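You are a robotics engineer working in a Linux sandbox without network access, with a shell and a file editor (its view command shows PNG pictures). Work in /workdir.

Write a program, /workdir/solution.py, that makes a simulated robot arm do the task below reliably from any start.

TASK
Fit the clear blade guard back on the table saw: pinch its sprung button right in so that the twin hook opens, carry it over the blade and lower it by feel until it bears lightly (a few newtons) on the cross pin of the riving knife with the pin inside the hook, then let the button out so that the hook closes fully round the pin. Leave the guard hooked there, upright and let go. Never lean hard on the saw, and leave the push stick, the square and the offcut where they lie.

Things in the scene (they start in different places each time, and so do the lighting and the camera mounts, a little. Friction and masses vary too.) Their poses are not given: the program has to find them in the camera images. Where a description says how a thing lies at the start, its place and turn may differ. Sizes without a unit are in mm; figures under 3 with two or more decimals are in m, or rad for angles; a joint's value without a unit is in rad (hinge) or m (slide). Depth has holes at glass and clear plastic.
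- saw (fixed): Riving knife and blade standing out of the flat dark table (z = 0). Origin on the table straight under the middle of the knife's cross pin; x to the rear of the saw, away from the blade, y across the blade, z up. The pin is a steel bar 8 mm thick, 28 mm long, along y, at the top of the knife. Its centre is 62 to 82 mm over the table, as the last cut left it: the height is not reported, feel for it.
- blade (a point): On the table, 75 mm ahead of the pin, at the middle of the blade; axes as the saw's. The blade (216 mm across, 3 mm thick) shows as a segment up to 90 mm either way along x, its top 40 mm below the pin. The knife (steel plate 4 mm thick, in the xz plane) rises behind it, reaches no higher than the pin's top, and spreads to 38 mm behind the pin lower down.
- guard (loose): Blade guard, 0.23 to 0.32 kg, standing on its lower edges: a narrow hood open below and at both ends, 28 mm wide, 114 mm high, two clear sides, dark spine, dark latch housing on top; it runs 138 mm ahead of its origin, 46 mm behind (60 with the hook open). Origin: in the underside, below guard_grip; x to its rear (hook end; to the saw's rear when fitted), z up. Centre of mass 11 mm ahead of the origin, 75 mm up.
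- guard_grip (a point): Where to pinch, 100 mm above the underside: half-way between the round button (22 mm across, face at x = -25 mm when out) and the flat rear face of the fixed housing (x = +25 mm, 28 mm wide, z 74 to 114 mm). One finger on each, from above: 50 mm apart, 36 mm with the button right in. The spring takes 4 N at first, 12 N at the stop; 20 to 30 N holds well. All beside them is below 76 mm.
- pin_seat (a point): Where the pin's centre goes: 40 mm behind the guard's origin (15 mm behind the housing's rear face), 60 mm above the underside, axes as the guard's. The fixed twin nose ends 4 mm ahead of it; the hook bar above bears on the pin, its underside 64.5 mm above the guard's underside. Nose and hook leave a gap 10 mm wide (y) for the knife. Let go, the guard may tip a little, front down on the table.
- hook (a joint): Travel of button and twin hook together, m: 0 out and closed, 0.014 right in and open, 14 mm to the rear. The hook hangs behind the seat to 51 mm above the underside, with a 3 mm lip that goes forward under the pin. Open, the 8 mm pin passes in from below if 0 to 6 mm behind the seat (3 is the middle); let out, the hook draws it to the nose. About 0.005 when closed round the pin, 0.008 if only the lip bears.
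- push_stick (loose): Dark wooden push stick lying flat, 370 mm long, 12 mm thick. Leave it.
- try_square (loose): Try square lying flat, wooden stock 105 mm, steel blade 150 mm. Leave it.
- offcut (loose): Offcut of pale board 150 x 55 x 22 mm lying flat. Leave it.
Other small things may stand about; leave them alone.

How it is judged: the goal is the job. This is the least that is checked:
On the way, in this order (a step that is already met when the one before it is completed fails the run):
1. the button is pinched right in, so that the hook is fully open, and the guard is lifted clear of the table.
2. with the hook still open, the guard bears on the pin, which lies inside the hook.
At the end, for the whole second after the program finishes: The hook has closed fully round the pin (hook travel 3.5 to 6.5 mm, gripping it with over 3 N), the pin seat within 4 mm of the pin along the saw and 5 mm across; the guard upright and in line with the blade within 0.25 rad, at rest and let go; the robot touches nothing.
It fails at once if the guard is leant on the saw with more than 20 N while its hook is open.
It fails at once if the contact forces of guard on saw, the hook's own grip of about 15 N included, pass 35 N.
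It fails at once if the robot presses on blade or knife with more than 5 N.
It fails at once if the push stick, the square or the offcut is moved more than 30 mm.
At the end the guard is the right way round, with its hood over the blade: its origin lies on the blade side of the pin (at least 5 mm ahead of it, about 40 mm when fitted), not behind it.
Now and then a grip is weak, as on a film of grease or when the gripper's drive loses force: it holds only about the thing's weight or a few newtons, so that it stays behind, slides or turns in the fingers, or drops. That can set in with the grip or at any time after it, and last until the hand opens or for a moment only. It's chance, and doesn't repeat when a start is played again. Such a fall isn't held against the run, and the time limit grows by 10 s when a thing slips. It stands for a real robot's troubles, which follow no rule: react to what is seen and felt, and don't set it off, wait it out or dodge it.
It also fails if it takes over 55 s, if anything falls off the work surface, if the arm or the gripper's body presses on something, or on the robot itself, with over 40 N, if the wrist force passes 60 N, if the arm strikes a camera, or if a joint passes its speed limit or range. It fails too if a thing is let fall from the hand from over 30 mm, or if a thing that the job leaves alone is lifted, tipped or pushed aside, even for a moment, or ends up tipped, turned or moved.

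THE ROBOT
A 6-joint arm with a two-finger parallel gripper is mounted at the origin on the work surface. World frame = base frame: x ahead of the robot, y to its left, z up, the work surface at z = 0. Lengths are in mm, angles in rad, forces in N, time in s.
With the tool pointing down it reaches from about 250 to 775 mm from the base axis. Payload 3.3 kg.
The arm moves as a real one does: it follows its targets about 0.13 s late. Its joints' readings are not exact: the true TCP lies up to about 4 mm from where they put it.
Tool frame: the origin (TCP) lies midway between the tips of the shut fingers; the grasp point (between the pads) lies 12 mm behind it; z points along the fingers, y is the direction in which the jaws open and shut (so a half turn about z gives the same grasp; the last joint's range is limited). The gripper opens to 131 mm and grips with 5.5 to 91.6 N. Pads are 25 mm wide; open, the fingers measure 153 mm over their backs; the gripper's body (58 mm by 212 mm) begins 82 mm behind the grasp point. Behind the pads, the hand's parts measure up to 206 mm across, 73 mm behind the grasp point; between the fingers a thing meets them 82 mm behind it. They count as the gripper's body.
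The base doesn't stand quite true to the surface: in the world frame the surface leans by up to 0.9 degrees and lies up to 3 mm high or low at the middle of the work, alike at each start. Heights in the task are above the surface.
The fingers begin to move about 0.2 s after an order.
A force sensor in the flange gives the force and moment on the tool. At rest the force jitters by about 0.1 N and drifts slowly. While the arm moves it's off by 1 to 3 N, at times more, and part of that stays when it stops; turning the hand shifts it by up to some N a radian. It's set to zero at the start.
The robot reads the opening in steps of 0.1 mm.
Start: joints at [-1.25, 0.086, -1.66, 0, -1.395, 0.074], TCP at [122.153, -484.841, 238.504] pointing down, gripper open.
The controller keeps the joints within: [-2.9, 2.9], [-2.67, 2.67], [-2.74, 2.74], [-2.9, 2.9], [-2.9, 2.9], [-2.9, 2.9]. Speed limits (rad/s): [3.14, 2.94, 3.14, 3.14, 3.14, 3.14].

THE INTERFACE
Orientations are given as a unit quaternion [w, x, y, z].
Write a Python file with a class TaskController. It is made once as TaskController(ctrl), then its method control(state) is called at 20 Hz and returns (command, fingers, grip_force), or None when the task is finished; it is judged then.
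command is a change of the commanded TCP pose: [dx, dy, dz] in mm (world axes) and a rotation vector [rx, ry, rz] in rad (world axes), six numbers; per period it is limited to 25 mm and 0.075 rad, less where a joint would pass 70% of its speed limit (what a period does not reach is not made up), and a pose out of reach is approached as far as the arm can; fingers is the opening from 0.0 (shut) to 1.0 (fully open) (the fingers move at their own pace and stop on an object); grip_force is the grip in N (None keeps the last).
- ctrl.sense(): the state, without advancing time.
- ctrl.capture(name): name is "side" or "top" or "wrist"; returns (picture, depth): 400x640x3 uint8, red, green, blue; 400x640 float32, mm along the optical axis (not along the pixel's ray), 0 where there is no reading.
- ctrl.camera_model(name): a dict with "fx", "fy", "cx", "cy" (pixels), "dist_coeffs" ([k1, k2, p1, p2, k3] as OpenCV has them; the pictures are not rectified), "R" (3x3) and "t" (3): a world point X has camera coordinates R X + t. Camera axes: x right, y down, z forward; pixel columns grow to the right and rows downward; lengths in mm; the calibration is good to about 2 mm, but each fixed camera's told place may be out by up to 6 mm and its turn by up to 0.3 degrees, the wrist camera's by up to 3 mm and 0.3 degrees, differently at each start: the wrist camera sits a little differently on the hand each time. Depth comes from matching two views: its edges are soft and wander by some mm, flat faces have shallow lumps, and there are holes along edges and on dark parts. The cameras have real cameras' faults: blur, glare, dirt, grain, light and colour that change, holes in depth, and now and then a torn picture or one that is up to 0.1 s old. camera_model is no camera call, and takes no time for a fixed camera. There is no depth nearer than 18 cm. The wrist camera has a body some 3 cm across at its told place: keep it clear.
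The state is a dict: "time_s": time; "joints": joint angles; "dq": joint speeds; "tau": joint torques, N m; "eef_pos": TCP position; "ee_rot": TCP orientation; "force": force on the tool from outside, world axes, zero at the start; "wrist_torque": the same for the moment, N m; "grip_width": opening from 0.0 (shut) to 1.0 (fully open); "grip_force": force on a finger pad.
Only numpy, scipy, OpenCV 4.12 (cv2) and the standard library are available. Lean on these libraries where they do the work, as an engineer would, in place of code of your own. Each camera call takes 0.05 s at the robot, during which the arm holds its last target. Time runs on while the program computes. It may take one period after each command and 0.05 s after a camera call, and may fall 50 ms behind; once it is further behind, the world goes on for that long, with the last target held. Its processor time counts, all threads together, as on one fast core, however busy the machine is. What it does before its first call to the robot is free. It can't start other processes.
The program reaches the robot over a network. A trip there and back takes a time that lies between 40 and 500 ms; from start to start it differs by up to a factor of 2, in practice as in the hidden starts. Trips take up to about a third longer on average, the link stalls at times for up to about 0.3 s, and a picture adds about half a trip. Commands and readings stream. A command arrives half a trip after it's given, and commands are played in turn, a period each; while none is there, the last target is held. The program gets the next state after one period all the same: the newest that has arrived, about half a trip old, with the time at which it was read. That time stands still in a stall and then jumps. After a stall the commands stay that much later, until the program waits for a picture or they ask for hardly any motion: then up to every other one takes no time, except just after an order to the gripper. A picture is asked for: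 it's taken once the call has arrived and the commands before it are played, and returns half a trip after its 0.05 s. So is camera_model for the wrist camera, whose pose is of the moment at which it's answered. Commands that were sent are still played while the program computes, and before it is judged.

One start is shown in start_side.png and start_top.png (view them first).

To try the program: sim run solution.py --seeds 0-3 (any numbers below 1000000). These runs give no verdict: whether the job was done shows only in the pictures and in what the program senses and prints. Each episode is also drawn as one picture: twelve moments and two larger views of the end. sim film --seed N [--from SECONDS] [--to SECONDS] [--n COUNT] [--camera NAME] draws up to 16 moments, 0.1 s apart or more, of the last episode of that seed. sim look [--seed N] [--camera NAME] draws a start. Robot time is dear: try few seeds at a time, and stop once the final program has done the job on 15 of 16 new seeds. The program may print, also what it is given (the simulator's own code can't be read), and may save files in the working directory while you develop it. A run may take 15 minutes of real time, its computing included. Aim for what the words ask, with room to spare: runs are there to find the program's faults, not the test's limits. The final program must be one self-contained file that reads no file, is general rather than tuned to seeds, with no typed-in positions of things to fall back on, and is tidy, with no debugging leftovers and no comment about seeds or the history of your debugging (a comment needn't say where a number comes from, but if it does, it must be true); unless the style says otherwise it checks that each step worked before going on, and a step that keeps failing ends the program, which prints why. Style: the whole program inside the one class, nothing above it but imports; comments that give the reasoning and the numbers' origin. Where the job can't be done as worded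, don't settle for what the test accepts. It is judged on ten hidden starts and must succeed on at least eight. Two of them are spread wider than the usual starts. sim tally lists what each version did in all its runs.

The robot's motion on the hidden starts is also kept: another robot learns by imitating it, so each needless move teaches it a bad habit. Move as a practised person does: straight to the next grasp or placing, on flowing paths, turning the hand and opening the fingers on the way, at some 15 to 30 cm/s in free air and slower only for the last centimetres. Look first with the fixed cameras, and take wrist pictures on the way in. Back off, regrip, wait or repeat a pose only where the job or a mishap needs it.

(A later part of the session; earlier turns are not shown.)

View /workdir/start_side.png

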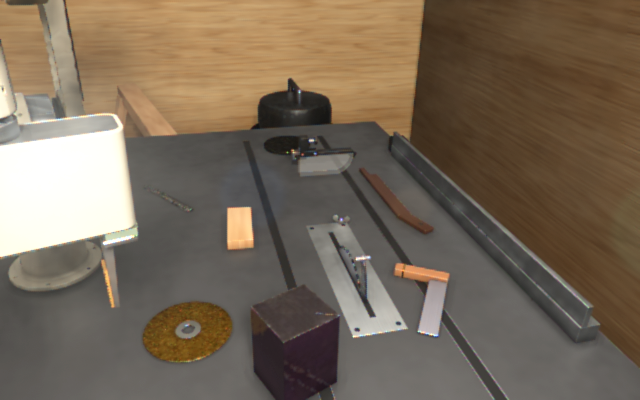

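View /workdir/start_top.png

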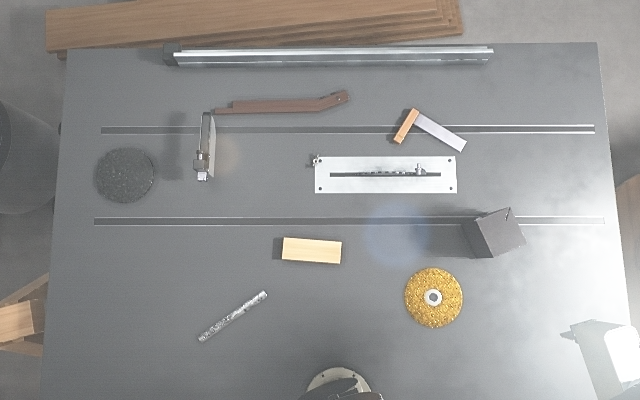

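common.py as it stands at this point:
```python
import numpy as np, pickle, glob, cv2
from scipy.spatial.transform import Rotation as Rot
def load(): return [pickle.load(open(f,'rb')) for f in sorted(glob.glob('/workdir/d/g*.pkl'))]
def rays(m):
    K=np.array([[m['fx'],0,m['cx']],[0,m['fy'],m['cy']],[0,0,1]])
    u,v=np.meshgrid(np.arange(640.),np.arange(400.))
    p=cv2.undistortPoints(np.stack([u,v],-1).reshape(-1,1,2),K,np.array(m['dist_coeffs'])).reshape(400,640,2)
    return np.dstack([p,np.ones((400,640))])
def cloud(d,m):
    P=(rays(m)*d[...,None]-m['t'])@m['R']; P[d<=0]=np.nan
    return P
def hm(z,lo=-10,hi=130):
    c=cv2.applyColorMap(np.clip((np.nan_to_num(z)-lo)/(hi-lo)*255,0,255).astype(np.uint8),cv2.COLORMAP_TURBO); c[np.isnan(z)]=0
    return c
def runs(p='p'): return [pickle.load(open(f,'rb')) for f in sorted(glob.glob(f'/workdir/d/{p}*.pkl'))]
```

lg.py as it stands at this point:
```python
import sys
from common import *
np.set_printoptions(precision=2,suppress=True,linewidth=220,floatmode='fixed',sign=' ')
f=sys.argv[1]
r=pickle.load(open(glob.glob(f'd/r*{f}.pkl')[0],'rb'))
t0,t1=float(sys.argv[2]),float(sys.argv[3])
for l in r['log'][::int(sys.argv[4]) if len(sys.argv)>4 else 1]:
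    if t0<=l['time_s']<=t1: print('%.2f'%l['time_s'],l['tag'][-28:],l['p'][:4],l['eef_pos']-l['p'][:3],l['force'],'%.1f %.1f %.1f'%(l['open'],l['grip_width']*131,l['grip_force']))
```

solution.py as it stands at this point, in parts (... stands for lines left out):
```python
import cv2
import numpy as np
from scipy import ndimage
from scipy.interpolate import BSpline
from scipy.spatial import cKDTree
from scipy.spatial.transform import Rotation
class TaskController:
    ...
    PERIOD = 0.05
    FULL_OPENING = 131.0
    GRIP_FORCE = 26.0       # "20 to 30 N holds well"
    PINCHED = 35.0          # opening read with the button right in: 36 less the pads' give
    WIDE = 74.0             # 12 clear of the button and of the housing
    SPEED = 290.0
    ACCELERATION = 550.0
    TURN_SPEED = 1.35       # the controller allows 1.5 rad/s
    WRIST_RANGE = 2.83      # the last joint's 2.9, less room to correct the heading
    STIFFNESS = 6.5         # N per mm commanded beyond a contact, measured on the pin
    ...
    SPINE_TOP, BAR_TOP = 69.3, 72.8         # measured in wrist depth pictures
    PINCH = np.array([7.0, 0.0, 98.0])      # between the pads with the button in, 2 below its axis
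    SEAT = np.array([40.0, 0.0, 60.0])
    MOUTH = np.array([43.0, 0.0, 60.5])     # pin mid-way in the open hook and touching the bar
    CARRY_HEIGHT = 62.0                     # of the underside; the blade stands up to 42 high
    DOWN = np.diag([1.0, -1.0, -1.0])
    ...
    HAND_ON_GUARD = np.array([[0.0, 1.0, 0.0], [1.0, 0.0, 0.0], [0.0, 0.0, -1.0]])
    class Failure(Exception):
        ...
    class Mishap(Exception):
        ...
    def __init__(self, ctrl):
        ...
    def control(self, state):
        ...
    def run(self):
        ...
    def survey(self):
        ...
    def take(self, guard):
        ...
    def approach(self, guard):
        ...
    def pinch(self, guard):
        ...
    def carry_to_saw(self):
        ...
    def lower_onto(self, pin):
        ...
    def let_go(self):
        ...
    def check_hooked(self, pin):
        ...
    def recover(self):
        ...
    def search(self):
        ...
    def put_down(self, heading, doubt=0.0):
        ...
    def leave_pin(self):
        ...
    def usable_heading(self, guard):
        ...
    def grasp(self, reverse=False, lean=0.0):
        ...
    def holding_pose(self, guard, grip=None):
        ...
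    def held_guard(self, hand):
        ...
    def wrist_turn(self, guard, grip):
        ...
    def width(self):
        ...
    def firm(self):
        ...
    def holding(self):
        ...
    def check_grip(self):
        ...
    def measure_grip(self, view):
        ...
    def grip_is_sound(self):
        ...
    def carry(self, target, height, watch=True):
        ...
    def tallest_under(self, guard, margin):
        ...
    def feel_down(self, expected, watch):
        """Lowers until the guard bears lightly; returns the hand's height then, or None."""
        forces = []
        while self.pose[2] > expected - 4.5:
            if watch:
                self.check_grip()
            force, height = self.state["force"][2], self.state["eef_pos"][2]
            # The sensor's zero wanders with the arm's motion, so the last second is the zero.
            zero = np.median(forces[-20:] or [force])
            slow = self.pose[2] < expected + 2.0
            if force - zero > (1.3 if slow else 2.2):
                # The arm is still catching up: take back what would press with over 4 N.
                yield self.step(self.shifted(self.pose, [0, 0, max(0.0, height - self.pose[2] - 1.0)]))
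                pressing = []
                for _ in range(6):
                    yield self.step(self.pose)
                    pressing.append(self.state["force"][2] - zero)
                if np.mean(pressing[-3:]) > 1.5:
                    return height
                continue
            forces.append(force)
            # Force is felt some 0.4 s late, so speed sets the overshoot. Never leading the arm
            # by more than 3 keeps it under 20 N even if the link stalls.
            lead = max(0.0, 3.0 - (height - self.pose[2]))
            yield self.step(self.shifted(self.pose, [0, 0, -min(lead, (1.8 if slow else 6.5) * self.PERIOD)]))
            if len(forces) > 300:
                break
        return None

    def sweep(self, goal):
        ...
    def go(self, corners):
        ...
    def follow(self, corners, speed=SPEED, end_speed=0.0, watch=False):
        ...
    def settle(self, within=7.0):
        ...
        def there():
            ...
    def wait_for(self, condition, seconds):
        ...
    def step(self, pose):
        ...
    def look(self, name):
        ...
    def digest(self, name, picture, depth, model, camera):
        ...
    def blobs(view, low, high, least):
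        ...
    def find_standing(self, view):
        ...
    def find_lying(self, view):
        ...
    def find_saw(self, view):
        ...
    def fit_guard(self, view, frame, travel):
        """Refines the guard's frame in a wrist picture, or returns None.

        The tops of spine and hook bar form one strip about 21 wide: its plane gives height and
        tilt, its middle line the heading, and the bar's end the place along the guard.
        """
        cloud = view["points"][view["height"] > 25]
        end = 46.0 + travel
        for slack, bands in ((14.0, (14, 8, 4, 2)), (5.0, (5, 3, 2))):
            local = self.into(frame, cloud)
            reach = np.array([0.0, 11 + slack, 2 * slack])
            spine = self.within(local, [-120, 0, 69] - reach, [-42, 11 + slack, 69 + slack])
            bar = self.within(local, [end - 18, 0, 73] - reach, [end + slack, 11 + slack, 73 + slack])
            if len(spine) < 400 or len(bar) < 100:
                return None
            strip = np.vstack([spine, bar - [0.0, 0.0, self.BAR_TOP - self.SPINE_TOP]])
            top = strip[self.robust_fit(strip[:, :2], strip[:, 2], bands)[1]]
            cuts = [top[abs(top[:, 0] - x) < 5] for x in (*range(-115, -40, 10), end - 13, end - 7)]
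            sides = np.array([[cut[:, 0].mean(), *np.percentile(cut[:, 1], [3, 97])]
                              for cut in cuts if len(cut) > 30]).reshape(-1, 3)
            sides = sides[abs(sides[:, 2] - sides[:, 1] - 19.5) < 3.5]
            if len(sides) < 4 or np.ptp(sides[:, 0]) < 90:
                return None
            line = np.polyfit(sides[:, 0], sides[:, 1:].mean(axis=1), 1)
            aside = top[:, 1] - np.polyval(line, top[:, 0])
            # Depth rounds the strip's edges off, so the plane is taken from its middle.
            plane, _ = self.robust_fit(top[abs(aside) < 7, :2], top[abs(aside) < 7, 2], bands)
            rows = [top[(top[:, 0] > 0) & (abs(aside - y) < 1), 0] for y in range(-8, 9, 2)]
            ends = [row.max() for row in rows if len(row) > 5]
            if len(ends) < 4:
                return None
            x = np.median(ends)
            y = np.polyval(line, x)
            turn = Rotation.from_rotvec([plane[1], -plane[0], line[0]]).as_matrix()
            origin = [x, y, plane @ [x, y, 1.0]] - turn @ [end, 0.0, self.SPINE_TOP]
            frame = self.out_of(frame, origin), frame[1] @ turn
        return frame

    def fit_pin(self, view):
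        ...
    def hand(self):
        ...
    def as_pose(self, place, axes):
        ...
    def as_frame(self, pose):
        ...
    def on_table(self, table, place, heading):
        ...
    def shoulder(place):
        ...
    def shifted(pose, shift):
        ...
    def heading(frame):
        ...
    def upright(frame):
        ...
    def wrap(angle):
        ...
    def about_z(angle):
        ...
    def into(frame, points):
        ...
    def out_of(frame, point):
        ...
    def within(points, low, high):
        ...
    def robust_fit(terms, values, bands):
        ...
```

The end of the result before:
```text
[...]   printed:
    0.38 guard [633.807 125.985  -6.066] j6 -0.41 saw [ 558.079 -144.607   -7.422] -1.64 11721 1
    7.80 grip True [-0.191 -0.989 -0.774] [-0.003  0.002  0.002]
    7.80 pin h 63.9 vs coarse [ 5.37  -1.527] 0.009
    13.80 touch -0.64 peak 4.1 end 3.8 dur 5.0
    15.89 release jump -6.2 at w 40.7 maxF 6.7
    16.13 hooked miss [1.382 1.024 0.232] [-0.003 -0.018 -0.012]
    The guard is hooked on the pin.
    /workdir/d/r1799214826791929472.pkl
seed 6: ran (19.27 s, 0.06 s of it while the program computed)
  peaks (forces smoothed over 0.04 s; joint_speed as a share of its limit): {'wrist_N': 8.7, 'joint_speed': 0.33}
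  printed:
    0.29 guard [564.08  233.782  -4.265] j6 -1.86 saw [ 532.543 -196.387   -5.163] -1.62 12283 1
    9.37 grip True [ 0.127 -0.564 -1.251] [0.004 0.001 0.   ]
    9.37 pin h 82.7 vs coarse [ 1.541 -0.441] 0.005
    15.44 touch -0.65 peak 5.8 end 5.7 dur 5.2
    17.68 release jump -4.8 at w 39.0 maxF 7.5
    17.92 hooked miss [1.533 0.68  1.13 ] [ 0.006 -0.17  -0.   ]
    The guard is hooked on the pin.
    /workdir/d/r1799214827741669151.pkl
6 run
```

```bash
cd /workdir; cat > v4.py <<'E'
from common import *
import sys
from solution import TaskController as T
np.set_printoptions(precision=2,suppress=True,linewidth=200)
def setup(r):
    t=T(None)
    def view(p): 
        m=p[4]; t.state=p[5]; return t.digest(p[0],p[2],p[3],m,(-m['R'].T@m['t'],m['R'].T))
    t.saw=t.find_saw(view(r['pics'][0])); t.grip=t.grasp()
    return t,view
def proj(m,X):
    K=np.array([[m['fx'],0,m['cx']],[0,m['fy'],m['cy']],[0,0,1]])
    return cv2.projectPoints(np.array(X,float),cv2.Rodrigues(m['R'])[0],m['t'],K,np.array(m['dist_coeffs']))[0][:,0]
if __name__=='__main__':
  tiles=[]
  for r in runs('r')[-6:]:
    t,view=setup(r)
    p=[p for p in r['pics'] if 'carry_to_saw' in p[1]][0]; v=view(p); pin=t.fit_pin(v); g=t.fit_guard(v,t.held_guard(t.hand()),14)
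    i=max(i for i,l in enumerate(r['log']) if l['time_s']<p[5]['time_s']-.01)
    print([(round(l['time_s']-p[5]['time_s'],2),(l['eef_pos']-p[5]['eef_pos']).round(1).tolist()) for l in r['log'][i-1:i+4]])
    S=7;x0,y0=330,150
    im=cv2.resize(p[2][y0:y0+130,x0:x0+95,::-1],None,fx=S,fy=S,interpolation=cv2.INTER_CUBIC)
    for f,pts in ((pin,[[-4,-14,0],[-4,14,0],[4,14,0],[4,-14,0]]),(g,[[60,-11,72.8],[60,11,72.8],[40,11,72.8],[40,-11,72.8]]),(g,[[36,11,51],[36,11,64.5],[53,11,64.5],[53,11,54],[50,11,54],[50,11,51]])):
        q=(proj(p[4],[t.out_of(f,a) for a in pts])-[x0,y0]+.5)*S
        cv2.polylines(im,[q.round().astype(np.int32)],True,(0,0,255))
    tiles.append(im)
  cv2.imwrite('m.png',np.vstack([np.hstack(tiles[:3]),np.hstack(tiles[3:])]))
E
python3 v4.py
```

View /workdir/m.png

```text
[(-0.28, [0.3, 3.0, 2.6]), (-0.23, [0.5, 1.8, 2.2]), (0.04, [-0.0, -0.1, -0.1]), (0.12, [-0.0, -0.2, -0.2]), (0.17, [-0.0, -0.3, -0.3])]
[(-0.28, [0.7, 2.1, 2.3]), (-0.25, [0.8, 1.5, 2.1]), (0.03, [-0.0, -0.1, -0.1]), (0.12, [-0.1, -0.4, -0.4]), (0.14, [-0.1, -0.4, -0.4])]
[(-0.32, [0.8, 2.6, 2.0]), (-0.26, [0.9, 1.2, 1.8]), (0.05, [-0.0, -0.1, -0.1]), (0.12, [-0.1, -0.3, -0.2]), (0.16, [-0.1, -0.4, -0.3])]
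[(-0.28, [1.1, 3.9, 0.7]), (-0.23, [0.5, 1.8, 0.5]), (0.05, [0.0, 0.0, -0.1]), (0.1, [0.0, 0.0, -0.1]), (0.15, [0.0, -0.1, -0.1])]
[(-0.24, [2.3, 4.0, 1.2]), (-0.19, [1.2, 1.8, 0.9]), (0.05, [0.0, 0.0, -0.1]), (0.09, [0.0, 0.0, -0.1]), (0.12, [0.0, 0.1, -0.2])]
[(-0.33, [1.2, 3.5, 1.4]), (-0.24, [0.7, 1.2, 0.9]), (0.06, [-0.0, -0.1, -0.1]), (0.1, [-0.0, -0.2, -0.1]), (0.16, [-0.1, -0.3, -0.1])]
```

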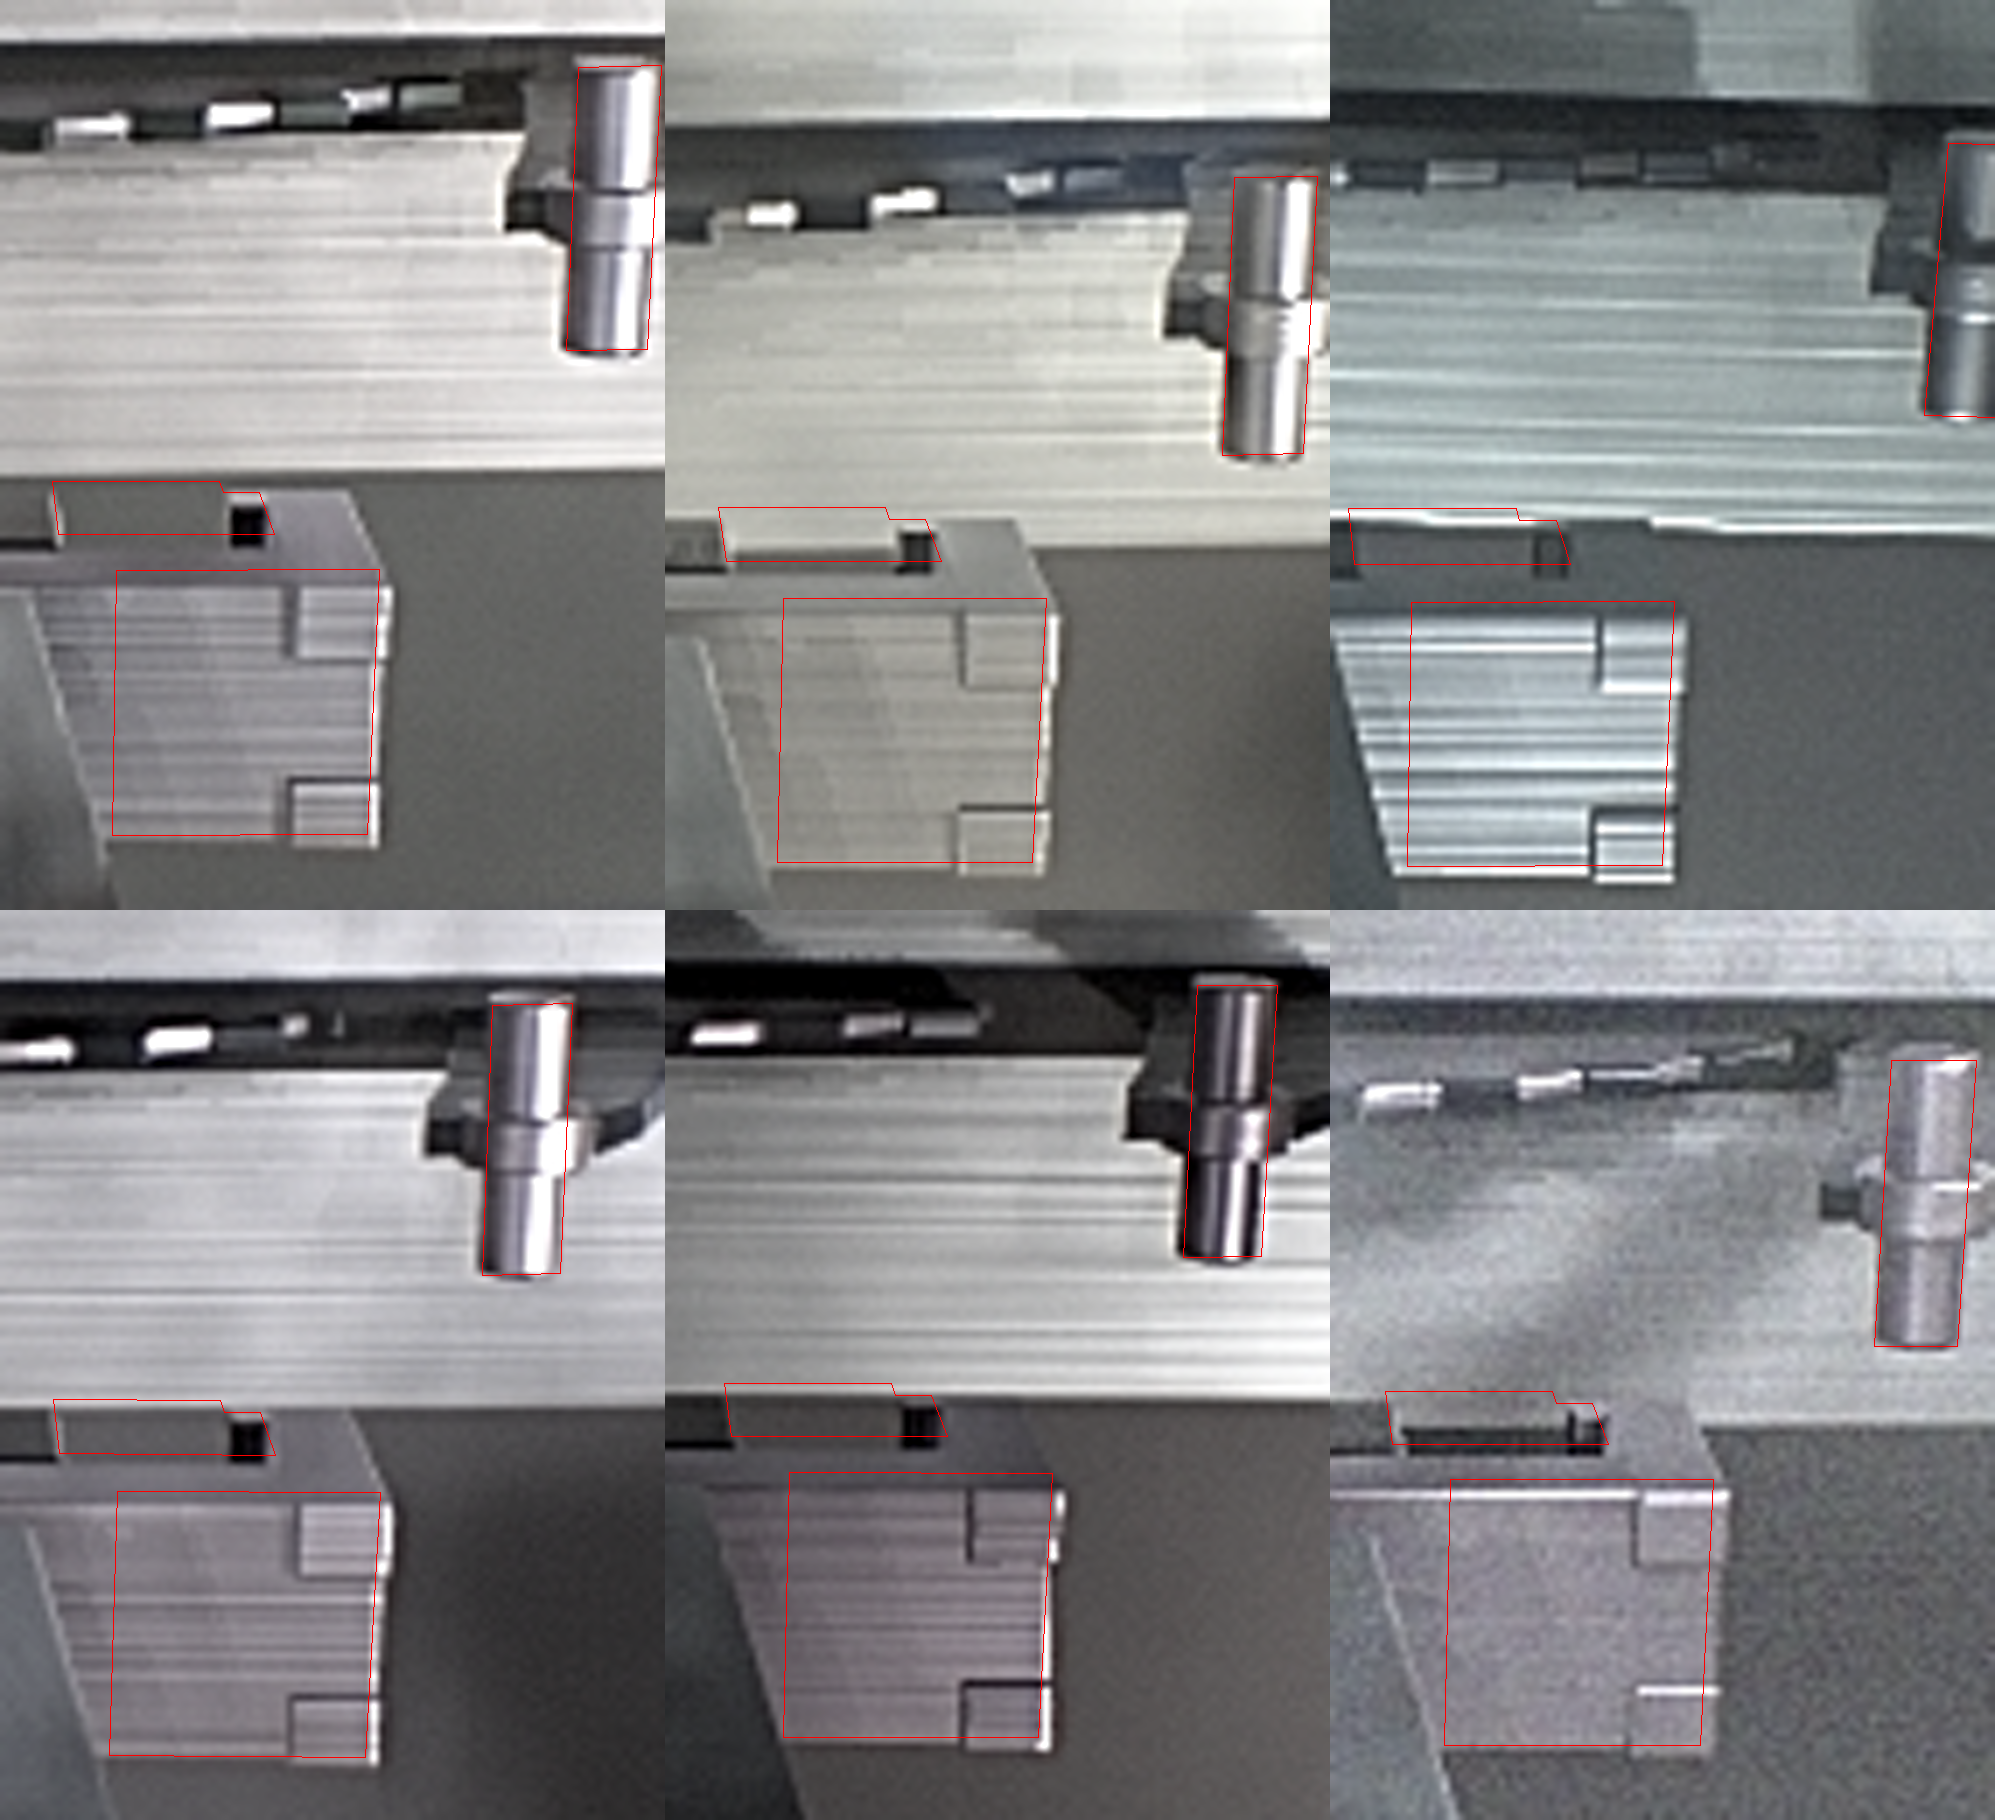

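```bash
cd /workdir; python3 - <<'E'
s=open('solution.py').read()
s=s.replace("""            x = np.median(ends)
            y = np.polyval(line, x)
""","""            # It also takes about 1 off the end and shifts the strip about 1 towards the camera
            # (seen by laying the fit over the colour picture).
            x = np.median(ends) + 1.2
            y = np.polyval(line, x) - 0.9 * np.sign(self.into(frame, view["camera"][0])[1])
""")
s=s.replace("expected + 2.0","expected + 1.2")
open('solution.py','w').write(s)
E
cat solution.py devtail.py > dev.py; sim run dev.py --seeds 7-14 | grep -v -E "drawn|printed"
```

```text
seed 7: ran (17.72 s, 0.12 s of it while the program computed)
  peaks (forces smoothed over 0.04 s; joint_speed as a share of its limit): {'wrist_N': 6.6, 'joint_speed': 0.23}
    0.28 guard [580.923 322.392  -4.107] j6 -0.65 saw [ 540.789 -135.606   -6.077] -1.67 12121 1
    8.94 grip True [ 0.231  0.136 -1.361] [-0.     0.004  0.006]
    8.94 pin h 68.8 vs coarse [2.92  1.939] 0.021
    14.09 touch 0.48 peak 3.9 end 3.6 dur 4.2
    16.19 release jump -5.5 at w 43.7 maxF 5.5
    16.38 hooked miss [-1.018  1.468 -0.424] [-0.009 -0.057 -0.012]
    The guard is hooked on the pin.
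    /workdir/d/r1799214894416041000.pkl
seed 8: ran (18.33 s, 0.13 s of it while the program computed)
  peaks (forces smoothed over 0.04 s; joint_speed as a share of its limit): {'wrist_N': 8.37, 'joint_speed': 0.55}
    0.36 guard [411.915 228.857   1.378] j6 1.60 saw [ 510.209 -125.499   -0.707] -1.49 12351 1
    8.73 grip True [ 0.716  0.025 -1.754] [ 0.008 -0.002  0.003]
    8.73 pin h 80.4 vs coarse [2.292 0.614] 0.003
    14.53 touch -0.22 peak 5.1 end 4.3 dur 4.9
    16.69 release jump -6.4 at w 40.2 maxF 7.1
    16.97 hooked miss [0.499 0.52  1.062] [-0.004 -0.15  -0.003]
    The guard is hooked on the pin.
    /workdir/d/r1799214895159045212.pkl
seed 9: ran (17.73 s, 0.13 s of it while the program computed)
  peaks (forces smoothed over 0.04 s; joint_speed as a share of its limit): {'wrist_N': 7.28, 'joint_speed': 0.55}
    0.23 guard [650.992 213.263  -0.446] j6 1.80 saw [ 566.018 -195.819   -2.018] -1.52 11639 1
    8.60 grip True [-1.407  0.518 -2.944] [ 0.003 -0.004  0.004]
    8.60 pin h 77.3 vs coarse [ 1.581 -7.421] 0.024
    14.15 touch -0.53 peak 4.7 end 4.4 dur 4.5
    16.21 release jump -6.3 at w 42.5 maxF 6.5
    16.38 hooked miss [ 0.179 -0.077  1.047] [-0.009 -0.125 -0.   ]
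    The guard is hooked on the pin.
    /workdir/d/r1799214894401964570.pkl
seed 10: ran (18.82 s, 0.07 s of it while the program computed)
  peaks (forces smoothed over 0.04 s; joint_speed as a share of its limit): {'wrist_N': 11.52, 'joint_speed': 0.22}
    0.32 guard [452.464 219.734  -4.064] j6 -0.04 saw [ 569.786 -205.005   -8.087] -1.69 12168 1
    8.92 grip True [ 1.763 -0.623  0.308] [-0.004 -0.     0.005]
    8.92 pin h 73.1 vs coarse [ 5.146 -3.493] 0.015
    15.02 touch -0.67 peak 4.0 end 3.6 dur 5.1
    17.16 release jump -6.7 at w 42.5 maxF 6.7
    17.46 hooked miss [0.119 0.338 1.471] [ 0.004 -0.091 -0.002]
    The guard is hooked on the pin.
    /workdir/d/r1799214895068162987.pkl
seed 11: ran (18.78 s, 0.07 s of it while the program computed)
  peaks (forces smoothed over 0.04 s; joint_speed as a share of its limit): {'wrist_N': 6.7, 'joint_speed': 0.35}
    0.25 guard [601.684 206.094  -5.82 ] j6 -1.80 saw [ 484.876 -175.113   -8.807] -1.72 12279 1
    9.19 grip True [-1.826 -0.108 -1.545] [0.004 0.003 0.003]
    9.19 pin h 65.7 vs coarse [ 6.133 -4.465] 0.002
    14.84 touch -0.84 peak 5.0 end 4.7 dur 4.6
    17.19 release jump -5.9 at w 43.2 maxF 5.9
    17.42 hooked miss [0.262 0.124 1.527] [ 0.015 -0.032 -0.005]
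    The guard is hooked on the pin.
    /workdir/d/r1799214907404658880.pkl
seed 12: ran (17.88 s, 0.14 s of it while the program computed)
  peaks (forces smoothed over 0.04 s; joint_speed as a share of its limit): {'wrist_N': 6.48, 'joint_speed': 0.32}
    0.21 guard [480.817 256.523  -2.837] j6 -1.56 saw [ 503.571 -121.402   -5.636] -1.69 12071 1
    8.86 grip True [-0.195  0.188 -1.794] [-0.002 -0.001  0.003]
    8.86 pin h 70.2 vs coarse [ 3.79  -7.571] 0.021
    14.28 touch -0.44 peak 3.3 end 3.2 dur 4.4
    16.36 release jump -6.0 at w 42.5 maxF 6.0
    16.54 hooked miss [0.494 0.682 1.162] [ 0.    -0.065 -0.003]
    The guard is hooked on the pin.
    /workdir/d/r1799214907523802546.pkl
seed 13: ran (18.32 s, 0.07 s of it while the program computed)
  peaks (forces smoothed over 0.04 s; joint_speed as a share of its limit): {'wrist_N': 7.46, 'joint_speed': 0.54}
    0.35 guard [636.228 203.664  -0.791] j6 1.92 saw [ 570.372 -132.292   -3.438] -1.64 11735 1
    8.76 grip True [-2.049  0.113 -2.915] [ 0.014 -0.004  0.003]
    8.76 pin h 64.4 vs coarse [-2.777 -9.507] 0.003
    14.49 touch -0.71 peak 4.9 end 4.5 dur 4.7
    16.69 release jump -6.9 at w 41.4 maxF 6.9
    16.97 hooked miss [0.268 0.412 1.465] [ 0.005 -0.021 -0.013]
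    The guard is hooked on the pin.
    /workdir/d/r1799214908285684131.pkl
seed 14: ran (17.88 s, 0.13 s of it while the program computed)
  peaks (forces smoothed over 0.04 s; joint_speed as a share of its limit): {'wrist_N': 7.17, 'joint_speed': 0.29}
    0.20 guard [445.315 255.798   1.664] j6 -1.68 saw [ 565.095 -186.117   -0.03 ] -1.47 12523 1
    8.78 grip True [-1.08  -0.653 -1.608] [-0.     0.004 -0.   ]
    8.78 pin h 75.9 vs coarse [-2.324 -8.974] 0.003
    14.08 touch -0.09 peak 3.4 end 3.1 dur 4.3
    16.29 release jump -6.4 at w 41.8 maxF 6.4
    16.54 hooked miss [ 0.071 -0.241  1.086] [ 0.001 -0.112 -0.004]
    The guard is hooked on the pin.
    /workdir/d/r1799214908253050757.pkl
8 run
```

```bash
cd /workdir; python3 - <<'E'
from common import *
for r in runs('r')[1:]:
    L=[l for l in r['log'] if 'carry' in l['tag'] or 'lower' in l['tag']]
    print('%.1f %.1f %.1f'%(min(l['grip_force'] for l in L),min(l['grip_width']*131 for l in L),max(l['grip_width']*131 for l in L)),end=' | ')
E
cat > mk.sh <<'E'
# mk.sh name kind tag delay duration
cat solution.py devtail.py > $1.py
cat >> $1.py <<EE
Dev=TaskController
class TaskController(Dev):
    n=0; done=False
    def control(s,st):
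        r=super().control(st)
        if r is None: return r
        if s.n or '$3' in s.tag: s.n+=1
        if s.n>$4 and s.opening>30 or s.n>$4+$5: s.done=True
        if s.n>$4 and not s.done:
            if s.n==$4+1: s.note('INJECT $2')
            return (r[0],r[1],5.5) if '$2'=='weak' else (r[0],60/131,r[2])
        return r
EE
E
sh mk.sh fa weak carry_to_saw 22 999; sh mk.sh fb drop carry_to_saw 20 8
sim run fa.py --seeds 7-7 | grep -v -E "printed"; sim run fb.py --seeds 8-9 | grep -v -E "printed"
```

```bash
cd /workdir; rm pics/look_*; for s in $(seq 20 43); do sim look --seed $s --camera top; done > looks.txt; python3 -c "
import cv2,numpy as np
im=[]
for s,l in enumerate(open('looks.txt'),20):
    a=cv2.imread(l.split()[-1])[70:290,110:490].copy(); cv2.putText(a,str(s),(5,20),0,.7,(0,0,255),2); im.append(a)
cv2.imwrite('m2.png',np.vstack([np.hstack(im[i:i+4]) for i in range(0,24,4)]))"
```

View /workdir/m2.png

```text
25.9 35.0 35.1 | 26.0 35.0 35.0 | 25.8 35.0 35.0 | 25.7 35.0 35.1 | 26.0 35.0 35.0 | 26.0 35.0 35.0 | 26.0 35.0 35.0 | 25.8 35.0 35.1 | 26.0 35.0 35.1 | 25.8 35.0 35.0 | 26.0 35.0 35.0 | 26.0 35.0 35.0 | 26.0 35.0 35.1 | 26.0 35.0 35.0 | seed 7: ran (30.87 s, 0.06 s of it while the program computed)
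  peaks (forces smoothed over 0.04 s; joint_speed as a share of its limit): {'wrist_N': 7.0, 'joint_speed': 0.23}
    0.28 guard [580.923 322.392  -4.107] j6 -0.65 saw [ 540.789 -135.606   -6.077] -1.67 12121 1
    7.17 INJECT weak
    Mishap: the grip has let the button out
    7.88 no guard fit 1.8647659704223187
    7.88 grip False [0. 0. 0.] [0. 0. 0.]
    15.42 touch -0.38 peak 3.2 end 2.9 dur 6.9
    17.48 release jump -0.0 at w 47.8 maxF 2.0
    21.52 grip True [ 0.094 -1.587  0.194] [-0.002  0.002 -0.003]
    21.52 pin h 68.8 vs coarse [2.894 1.328] 0.023
    27.18 touch -0.66 peak 4.8 end 4.7 dur 4.7
    29.31 release jump -4.9 at w 43.0 maxF 5.3
    29.52 hooked miss [-0.023  0.561  1.083] [ 0.001 -0.056 -0.015]
    The guard is hooked on the pin.
    /workdir/d/r1799214950533925959.pkl
seed 7 drawn, picture: /workdir/pics/film_32_7.png
1 run
seed 8: stopped at 11.57 s: the force at the wrist passed 60 N (11.57 s, 0.06 s of it while the program computed)
  peaks (forces smoothed over 0.04 s; joint_speed as a share of its limit): {'wrist_N': 60.87, 'joint_speed': 0.55}
    0.36 guard [411.915 228.857   1.378] j6 1.60 saw [ 510.209 -125.499   -0.707] -1.49 12351 1
    7.01 INJECT drop
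    Mishap: the grip has let the button out
seed 9: ran (21.92 s, 0.06 s of it while the program computed)
  peaks (forces smoothed over 0.04 s; joint_speed as a share of its limit): {'wrist_N': 6.25, 'joint_speed': 0.53}
    0.23 guard [650.992 213.263  -0.446] j6 1.80 saw [ 566.018 -195.819   -2.018] -1.52 11639 1
    6.77 INJECT drop
    Mishap: the grip has let the button out
    13.28 grip True [-1.451 -0.556 -2.1  ] [ 0.002 -0.001 -0.   ]
    13.28 pin h 77.2 vs coarse [ 1.945 -7.147] 0.029
    18.32 touch 0.18 peak 3.7 end 3.4 dur 4.0
    20.38 release jump -5.6 at w 44.2 maxF 5.6
    20.57 hooked miss [-0.249  0.394 -0.208] [-0.005 -0.124 -0.006]
    The guard is hooked on the pin.
    /workdir/d/r1799214965904783153.pkl
seed 8 drawn, picture: /workdir/pics/film_34_8.png
seed 9 drawn, picture: /workdir/pics/film_34_9.png
2 run
```

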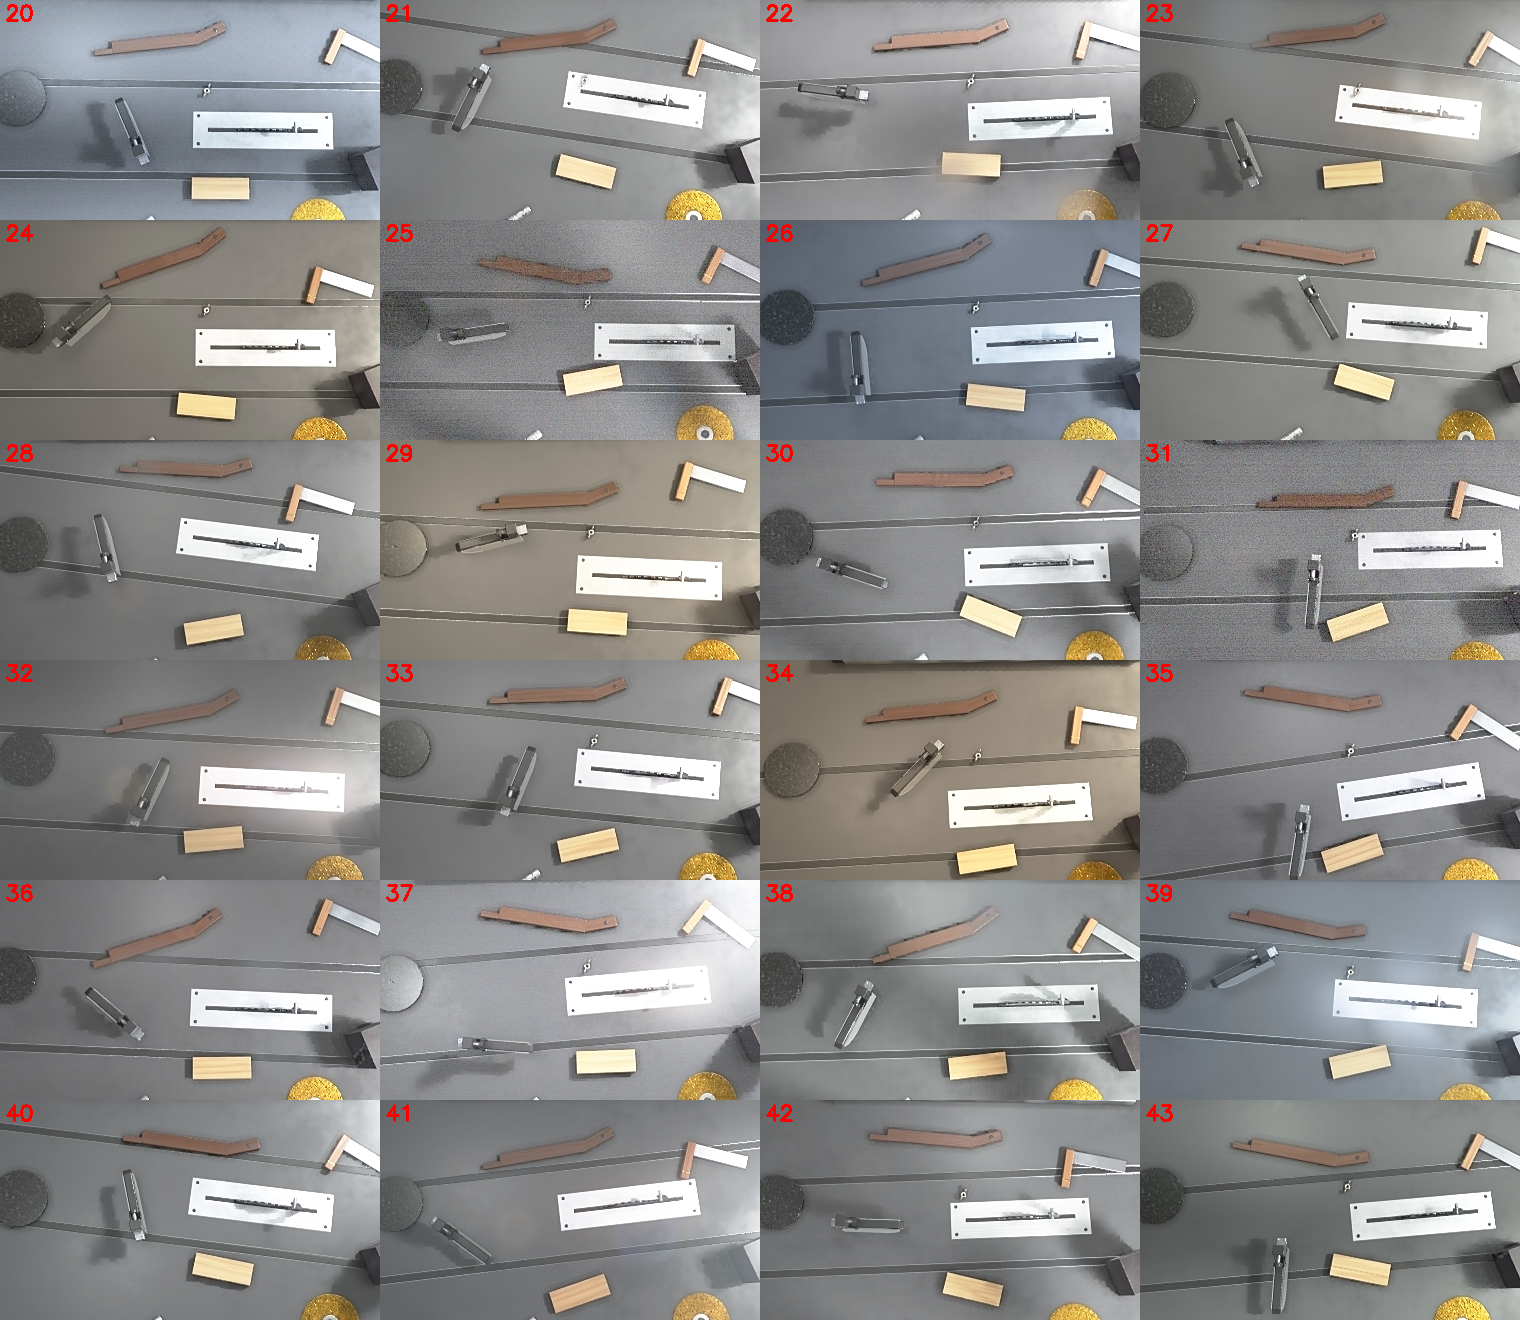

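View /workdir/pics/film_34_8.png

```bash
cd /workdir; sim film --seed 8 --from 7 --to 11.6 --n 16 --camera wrist; python3 lg.py 5904783153 6.6 11 3;  python3 lg.py 0533925959 7 10 2; python3 -c "
from common import *
r=pickle.load(open(glob.glob('d/r*0533925959.pkl')[0],'rb'));p=r['pics'][2]
cv2.imwrite('m.png',np.hstack([p[2][...,::-1],hm(cloud(p[3],p[4])[...,2],-10,190)]))"
```

View /workdir/m.png

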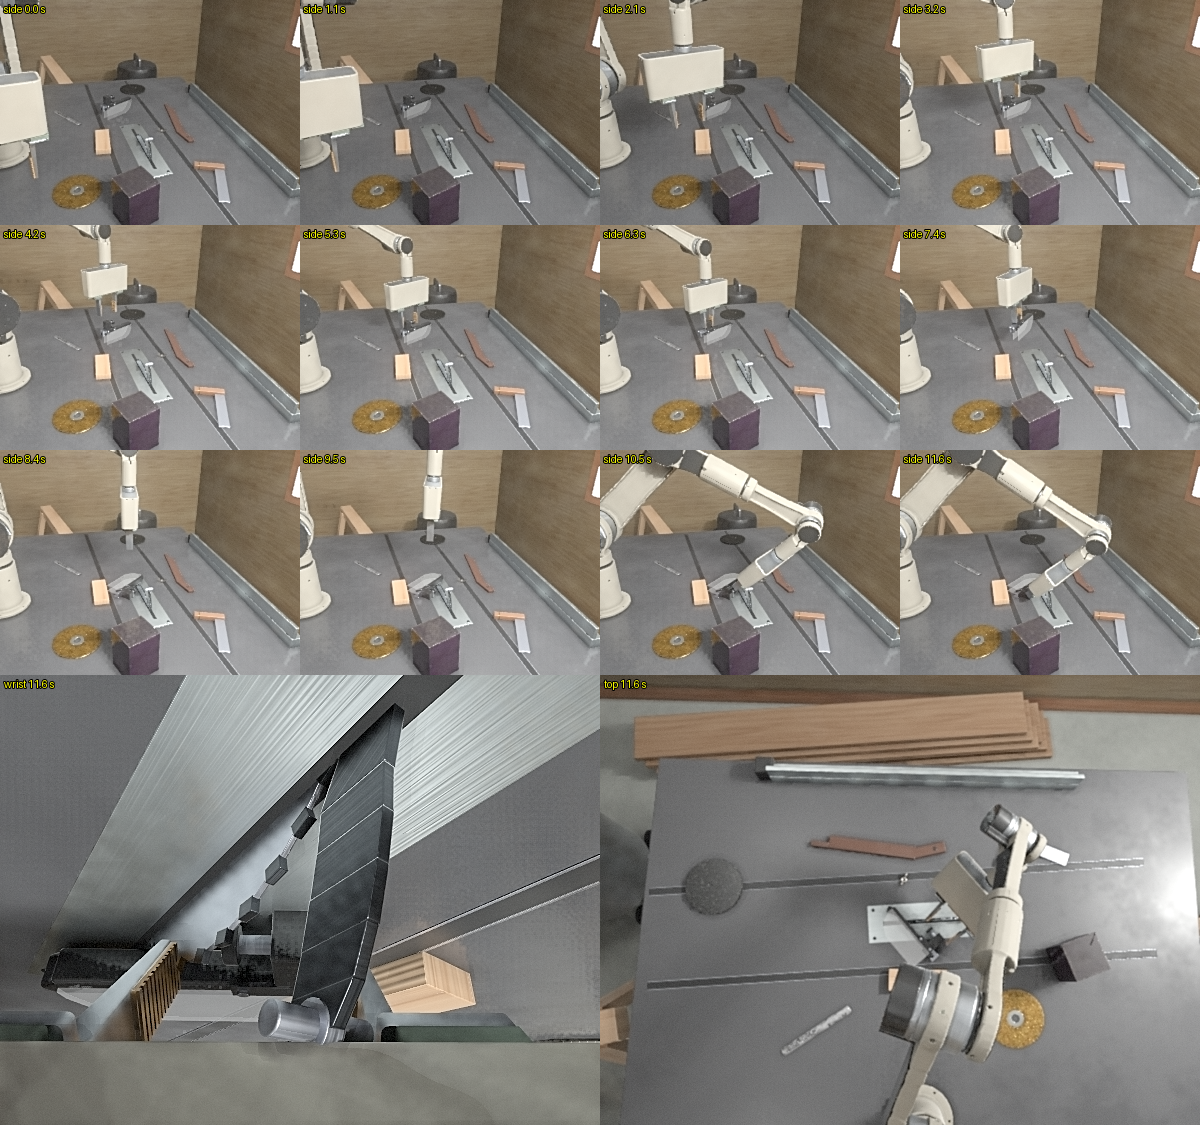

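```text
picture: /workdir/pics/part_0_8.png
6.62 carry_to_saw/carry/follow [628.63 162.93 146.27  -1.23] [13.11 42.76 -2.07] [-0.49  1.98 -3.44] 20.0 35.0 26.0
6.77 carry_to_saw/carry/follow [616.97 124.79 146.27  -1.05] [ 19.91  65.86   2.70] [ 0.76  0.84 -2.55] 20.0 35.0 26.0
6.92 carry_to_saw/carry/follow [604.46  83.84 146.27  -0.87] [ 22.14  76.02   2.76] [ 0.39  1.39 -2.07] 20.0 35.0 26.0
7.06 carry_to_saw/carry/follow [591.95  42.88 146.27  -0.68] [ 24.50  82.92   2.99] [ 0.78  1.07 -3.10] 20.0 35.0 26.0
7.20 recover [587.05  26.83 146.27  -0.60] [ 18.02  60.29   3.44] [ 1.38  0.52 -0.97] 20.0 53.9 0.0
7.37 recover/search/go/follow [586.51  25.06 148.89  -0.60] [  6.29  20.74   1.63] [-0.70 -2.04 -0.90] 74.0 59.9 0.0
7.50 recover/search/go/follow [586.51  25.06 162.62  -0.60] [  1.81   5.77 -11.82] [-0.87  0.75 -0.83] 74.0 58.3 0.0
7.65 recover/search/go/follow [586.51  25.06 188.13  -0.60] [  1.50   2.29 -35.90] [ 0.15  2.14 -0.42] 74.0 36.4 0.0
7.83 recover/search/go/follow [586.51  25.06 213.65  -0.60] [ -1.57   0.82 -47.76] [ 0.45  2.40 -2.08] 74.0 68.9 0.0
7.94 recover/search/go/follow [586.51  25.06 227.38  -0.60] [ -0.30   0.59 -40.53] [-0.46  2.73 -0.86] 74.0 73.5 0.0
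8.12 er/search/go/settle/wait_for [586.51  25.06 230.00  -0.60] [  0.72   0.68 -13.23] [-0.46  2.34  0.79] 74.0 74.0 0.0
8.46 take/approach/go/follow [584.82  26.17 229.50  -0.61] [ 1.43 -1.20  0.20] [-0.31  2.28 -0.79] 74.0 74.0 0.0
8.61 take/approach/go/follow [578.79  30.15 219.48  -0.65] [ 7.35 -5.23 10.35] [-0.51  2.41 -1.02] 74.0 74.0 0.0
8.76 take/approach/go/follow [572.79  34.10 196.72  -0.69] [11.23 -9.20 33.28] [-0.53  2.22  0.96] 74.0 74.0 0.0
8.90 take/approach/go/follow [568.00  37.26 169.42  -0.72] [10.54 -9.02 48.50] [ 1.52  2.67  0.57] 74.0 74.0 0.0
9.04 take/approach/go/follow [565.60  38.84 152.67  -0.74] [ 7.23 -6.62 43.50] [-0.64  0.90 -1.50] 74.0 74.0 0.0
9.20 take/approach/go/follow [564.85  39.33 147.07  -0.75] [ 2.76 -3.99 25.37] [-0.73  1.83 -0.34] 74.0 74.0 0.0
9.36 /approach/go/settle/wait_for [564.85  39.33 147.07  -0.75] [ 0.89 -1.76  8.72] [ 0.07  2.22 -1.37] 74.0 74.0 0.0
9.69 take/pinch/follow [565.05  42.08 141.93  -0.75] [ 0.28 -3.05  6.44] [-0.00  1.43  0.11] 74.0 74.0 0.0
9.85 take/pinch/follow [565.50  47.56 126.26  -0.77] [-0.15 -7.82 20.74] [ 0.33  0.85  0.96] 74.0 74.0 0.0
10.00 take/pinch/follow [565.65  47.79 107.39  -0.77] [ 0.19 -4.63 32.34] [-0.35  1.95  0.73] 74.0 74.0 0.0
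10.15 take/pinch/follow [565.78  47.79  90.00  -0.77] [-0.22 -0.63 33.51] [-1.26  1.91 -0.28] 74.0 74.0 0.0
10.29 take/pinch/follow [565.82  47.79  84.18  -0.77] [-0.37 -0.11 20.69] [ 0.67  1.29 -0.23] 74.0 74.0 0.0
10.45 take/pinch [565.82  47.79  84.18  -0.77] [-0.96 -0.19  4.39] [-0.44  2.00 -1.09] 54.0 74.0 0.0
10.60 take/pinch [563.86  45.79  84.16  -0.77] [ 1.61  1.77  0.52] [-0.15  1.71 -0.12] 44.0 74.0 0.0
10.75 take/pinch [560.93  42.78  84.14  -0.77] [ 4.86  4.81  0.33] [ 0.11  1.75  0.46] 35.0 63.9 0.0
10.91 take/pinch/wait_for [560.93  42.78  84.14  -0.77] [ 1.79  3.95 -1.73] [ 1.52 -0.18  4.35] 20.0 48.5 5.6
7.01 carry_to_saw/carry/follow [ 583.63  265.39  162.56    1.03] [10.52 50.93 -1.47] [-5.08  0.45 -1.73] 20.0 35.0 26.0
7.09 carry_to_saw/carry/follow [ 579.02  237.91  162.56    0.93] [ 13.42  69.01   1.29] [-5.68  0.65 -2.17] 20.0 35.0 26.0
7.22 carry_to_saw/carry/follow [ 574.25  209.45  162.56    0.83] [ 12.10  74.70   1.38] [-5.17  0.09 -2.35] 20.0 35.0 26.0
7.31 recover [ 570.43  186.68  162.56    0.75] [ 12.45  76.68   1.40] [-2.95  2.18 -1.67] 20.0 45.6 4.7
7.42 recover [ 569.06  178.49  162.56    0.72] [  9.07  55.77   1.72] [-6.20 -0.77 -3.03] 20.0 47.5 5.4
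7.52 recover/settle/wait_for [ 568.75  176.64  162.56    0.71] [  4.58  30.01   2.02] [-5.65 -1.40 -2.22] 20.0 47.3 5.5
7.60 recover/settle/wait_for [ 568.75  176.64  162.56    0.71] [  1.37  12.70   2.50] [-4.86 -0.19 -1.73] 20.0 47.3 5.5
7.92 ecover/put_down/carry/follow [ 568.69  176.62  161.88    0.72] [ 0.44 -0.16  1.90] [-5.20  0.45 -2.31] 20.0 47.1 5.5
8.03 ecover/put_down/carry/follow [ 568.68  176.62  156.85    0.72] [ 0.37 -0.17  6.58] [-4.83  0.18 -1.85] 20.0 47.1 5.5
8.12 ecover/put_down/carry/follow [ 568.68  176.62  146.94    0.72] [ 0.27 -0.20 15.88] [-5.24  0.71 -2.04] 20.0 47.1 5.5
8.22 ecover/put_down/carry/follow [ 568.67  176.62  133.45    0.72] [ 0.48 -0.12 27.82] [-4.50  0.37 -2.00] 20.0 47.1 5.5
8.32 ecover/put_down/carry/follow [ 568.67  176.62  123.69    0.72] [  1.01   0.09  33.74] [-5.16  0.26 -1.49] 20.0 47.1 5.5
8.43 ecover/put_down/carry/follow [ 568.67  176.62  119.13    0.72] [  1.19   0.15  28.14] [-5.18  1.15 -1.69] 20.0 47.1 5.5
8.53 recover/put_down/feel_down [ 568.67  176.62  118.18    0.72] [ 0.03 -0.02 15.31] [-5.29  0.97 -2.78] 20.0 47.1 5.5
8.62 recover/put_down/feel_down [ 568.67  176.62  118.18    0.72] [-0.86 -0.42  5.11] [-4.90  0.67 -2.81] 20.0 47.1 5.5
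8.72 recover/put_down/feel_down [ 568.67  176.62  117.53    0.72] [-0.61 -0.54  1.66] [-4.57  0.20 -2.78] 20.0 47.1 5.5
8.82 recover/put_down/feel_down [ 568.67  176.62  116.88    0.72] [ 0.01 -0.35  1.92] [-4.70  0.35 -2.68] 20.0 47.1 5.5
8.93 recover/put_down/feel_down [ 568.67  176.62  116.23    0.72] [ 0.36 -0.20  2.55] [-5.21  0.36 -2.49] 20.0 47.1 5.5
9.03 recover/put_down/feel_down [ 568.67  176.62  115.58    0.72] [ 0.46 -0.18  2.92] [-5.03  0.72 -2.49] 20.0 47.1 5.5
9.12 recover/put_down/feel_down [ 568.67  176.62  115.03    0.72] [ 0.30 -0.22  2.72] [-4.95  0.16 -2.78] 20.0 47.1 5.5
9.22 recover/put_down/feel_down [ 568.67  176.62  114.38    0.72] [ 0.17 -0.28  2.42] [-4.98  0.52 -2.44] 20.0 47.1 5.5
9.32 recover/put_down/feel_down [ 568.67  176.62  113.73    0.72] [ 0.07 -0.31  2.25] [-4.89  0.34 -2.26] 20.0 47.1 5.5
9.43 recover/put_down/feel_down [ 568.67  176.62  113.08    0.72] [ 0.11 -0.31  2.29] [-5.16  0.13 -2.50] 20.0 47.1 5.5
9.50 recover/put_down/feel_down [ 568.67  176.62  112.43    0.72] [ 0.10 -0.31  2.45] [-5.48 -0.02 -2.12] 20.0 47.1 5.5
9.60 recover/put_down/feel_down [ 568.67  176.62  111.78    0.72] [ 0.09 -0.31  2.44] [-5.19  0.73 -1.90] 20.0 47.1 5.5
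9.71 recover/put_down/feel_down [ 568.67  176.62  111.13    0.72] [ 0.03 -0.20  2.38] [-5.25  0.47 -2.21] 20.0 47.1 5.5
9.82 recover/put_down/feel_down [ 568.67  176.62  110.48    0.72] [ 0.01 -0.18  2.29] [-5.29 -0.03 -2.06] 20.0 47.1 5.5
9.92 recover/put_down/feel_down [ 568.67  176.62  109.83    0.72] [ 0.05 -0.17  2.31] [-4.85  0.27 -2.06] 20.0 47.1 5.5
```

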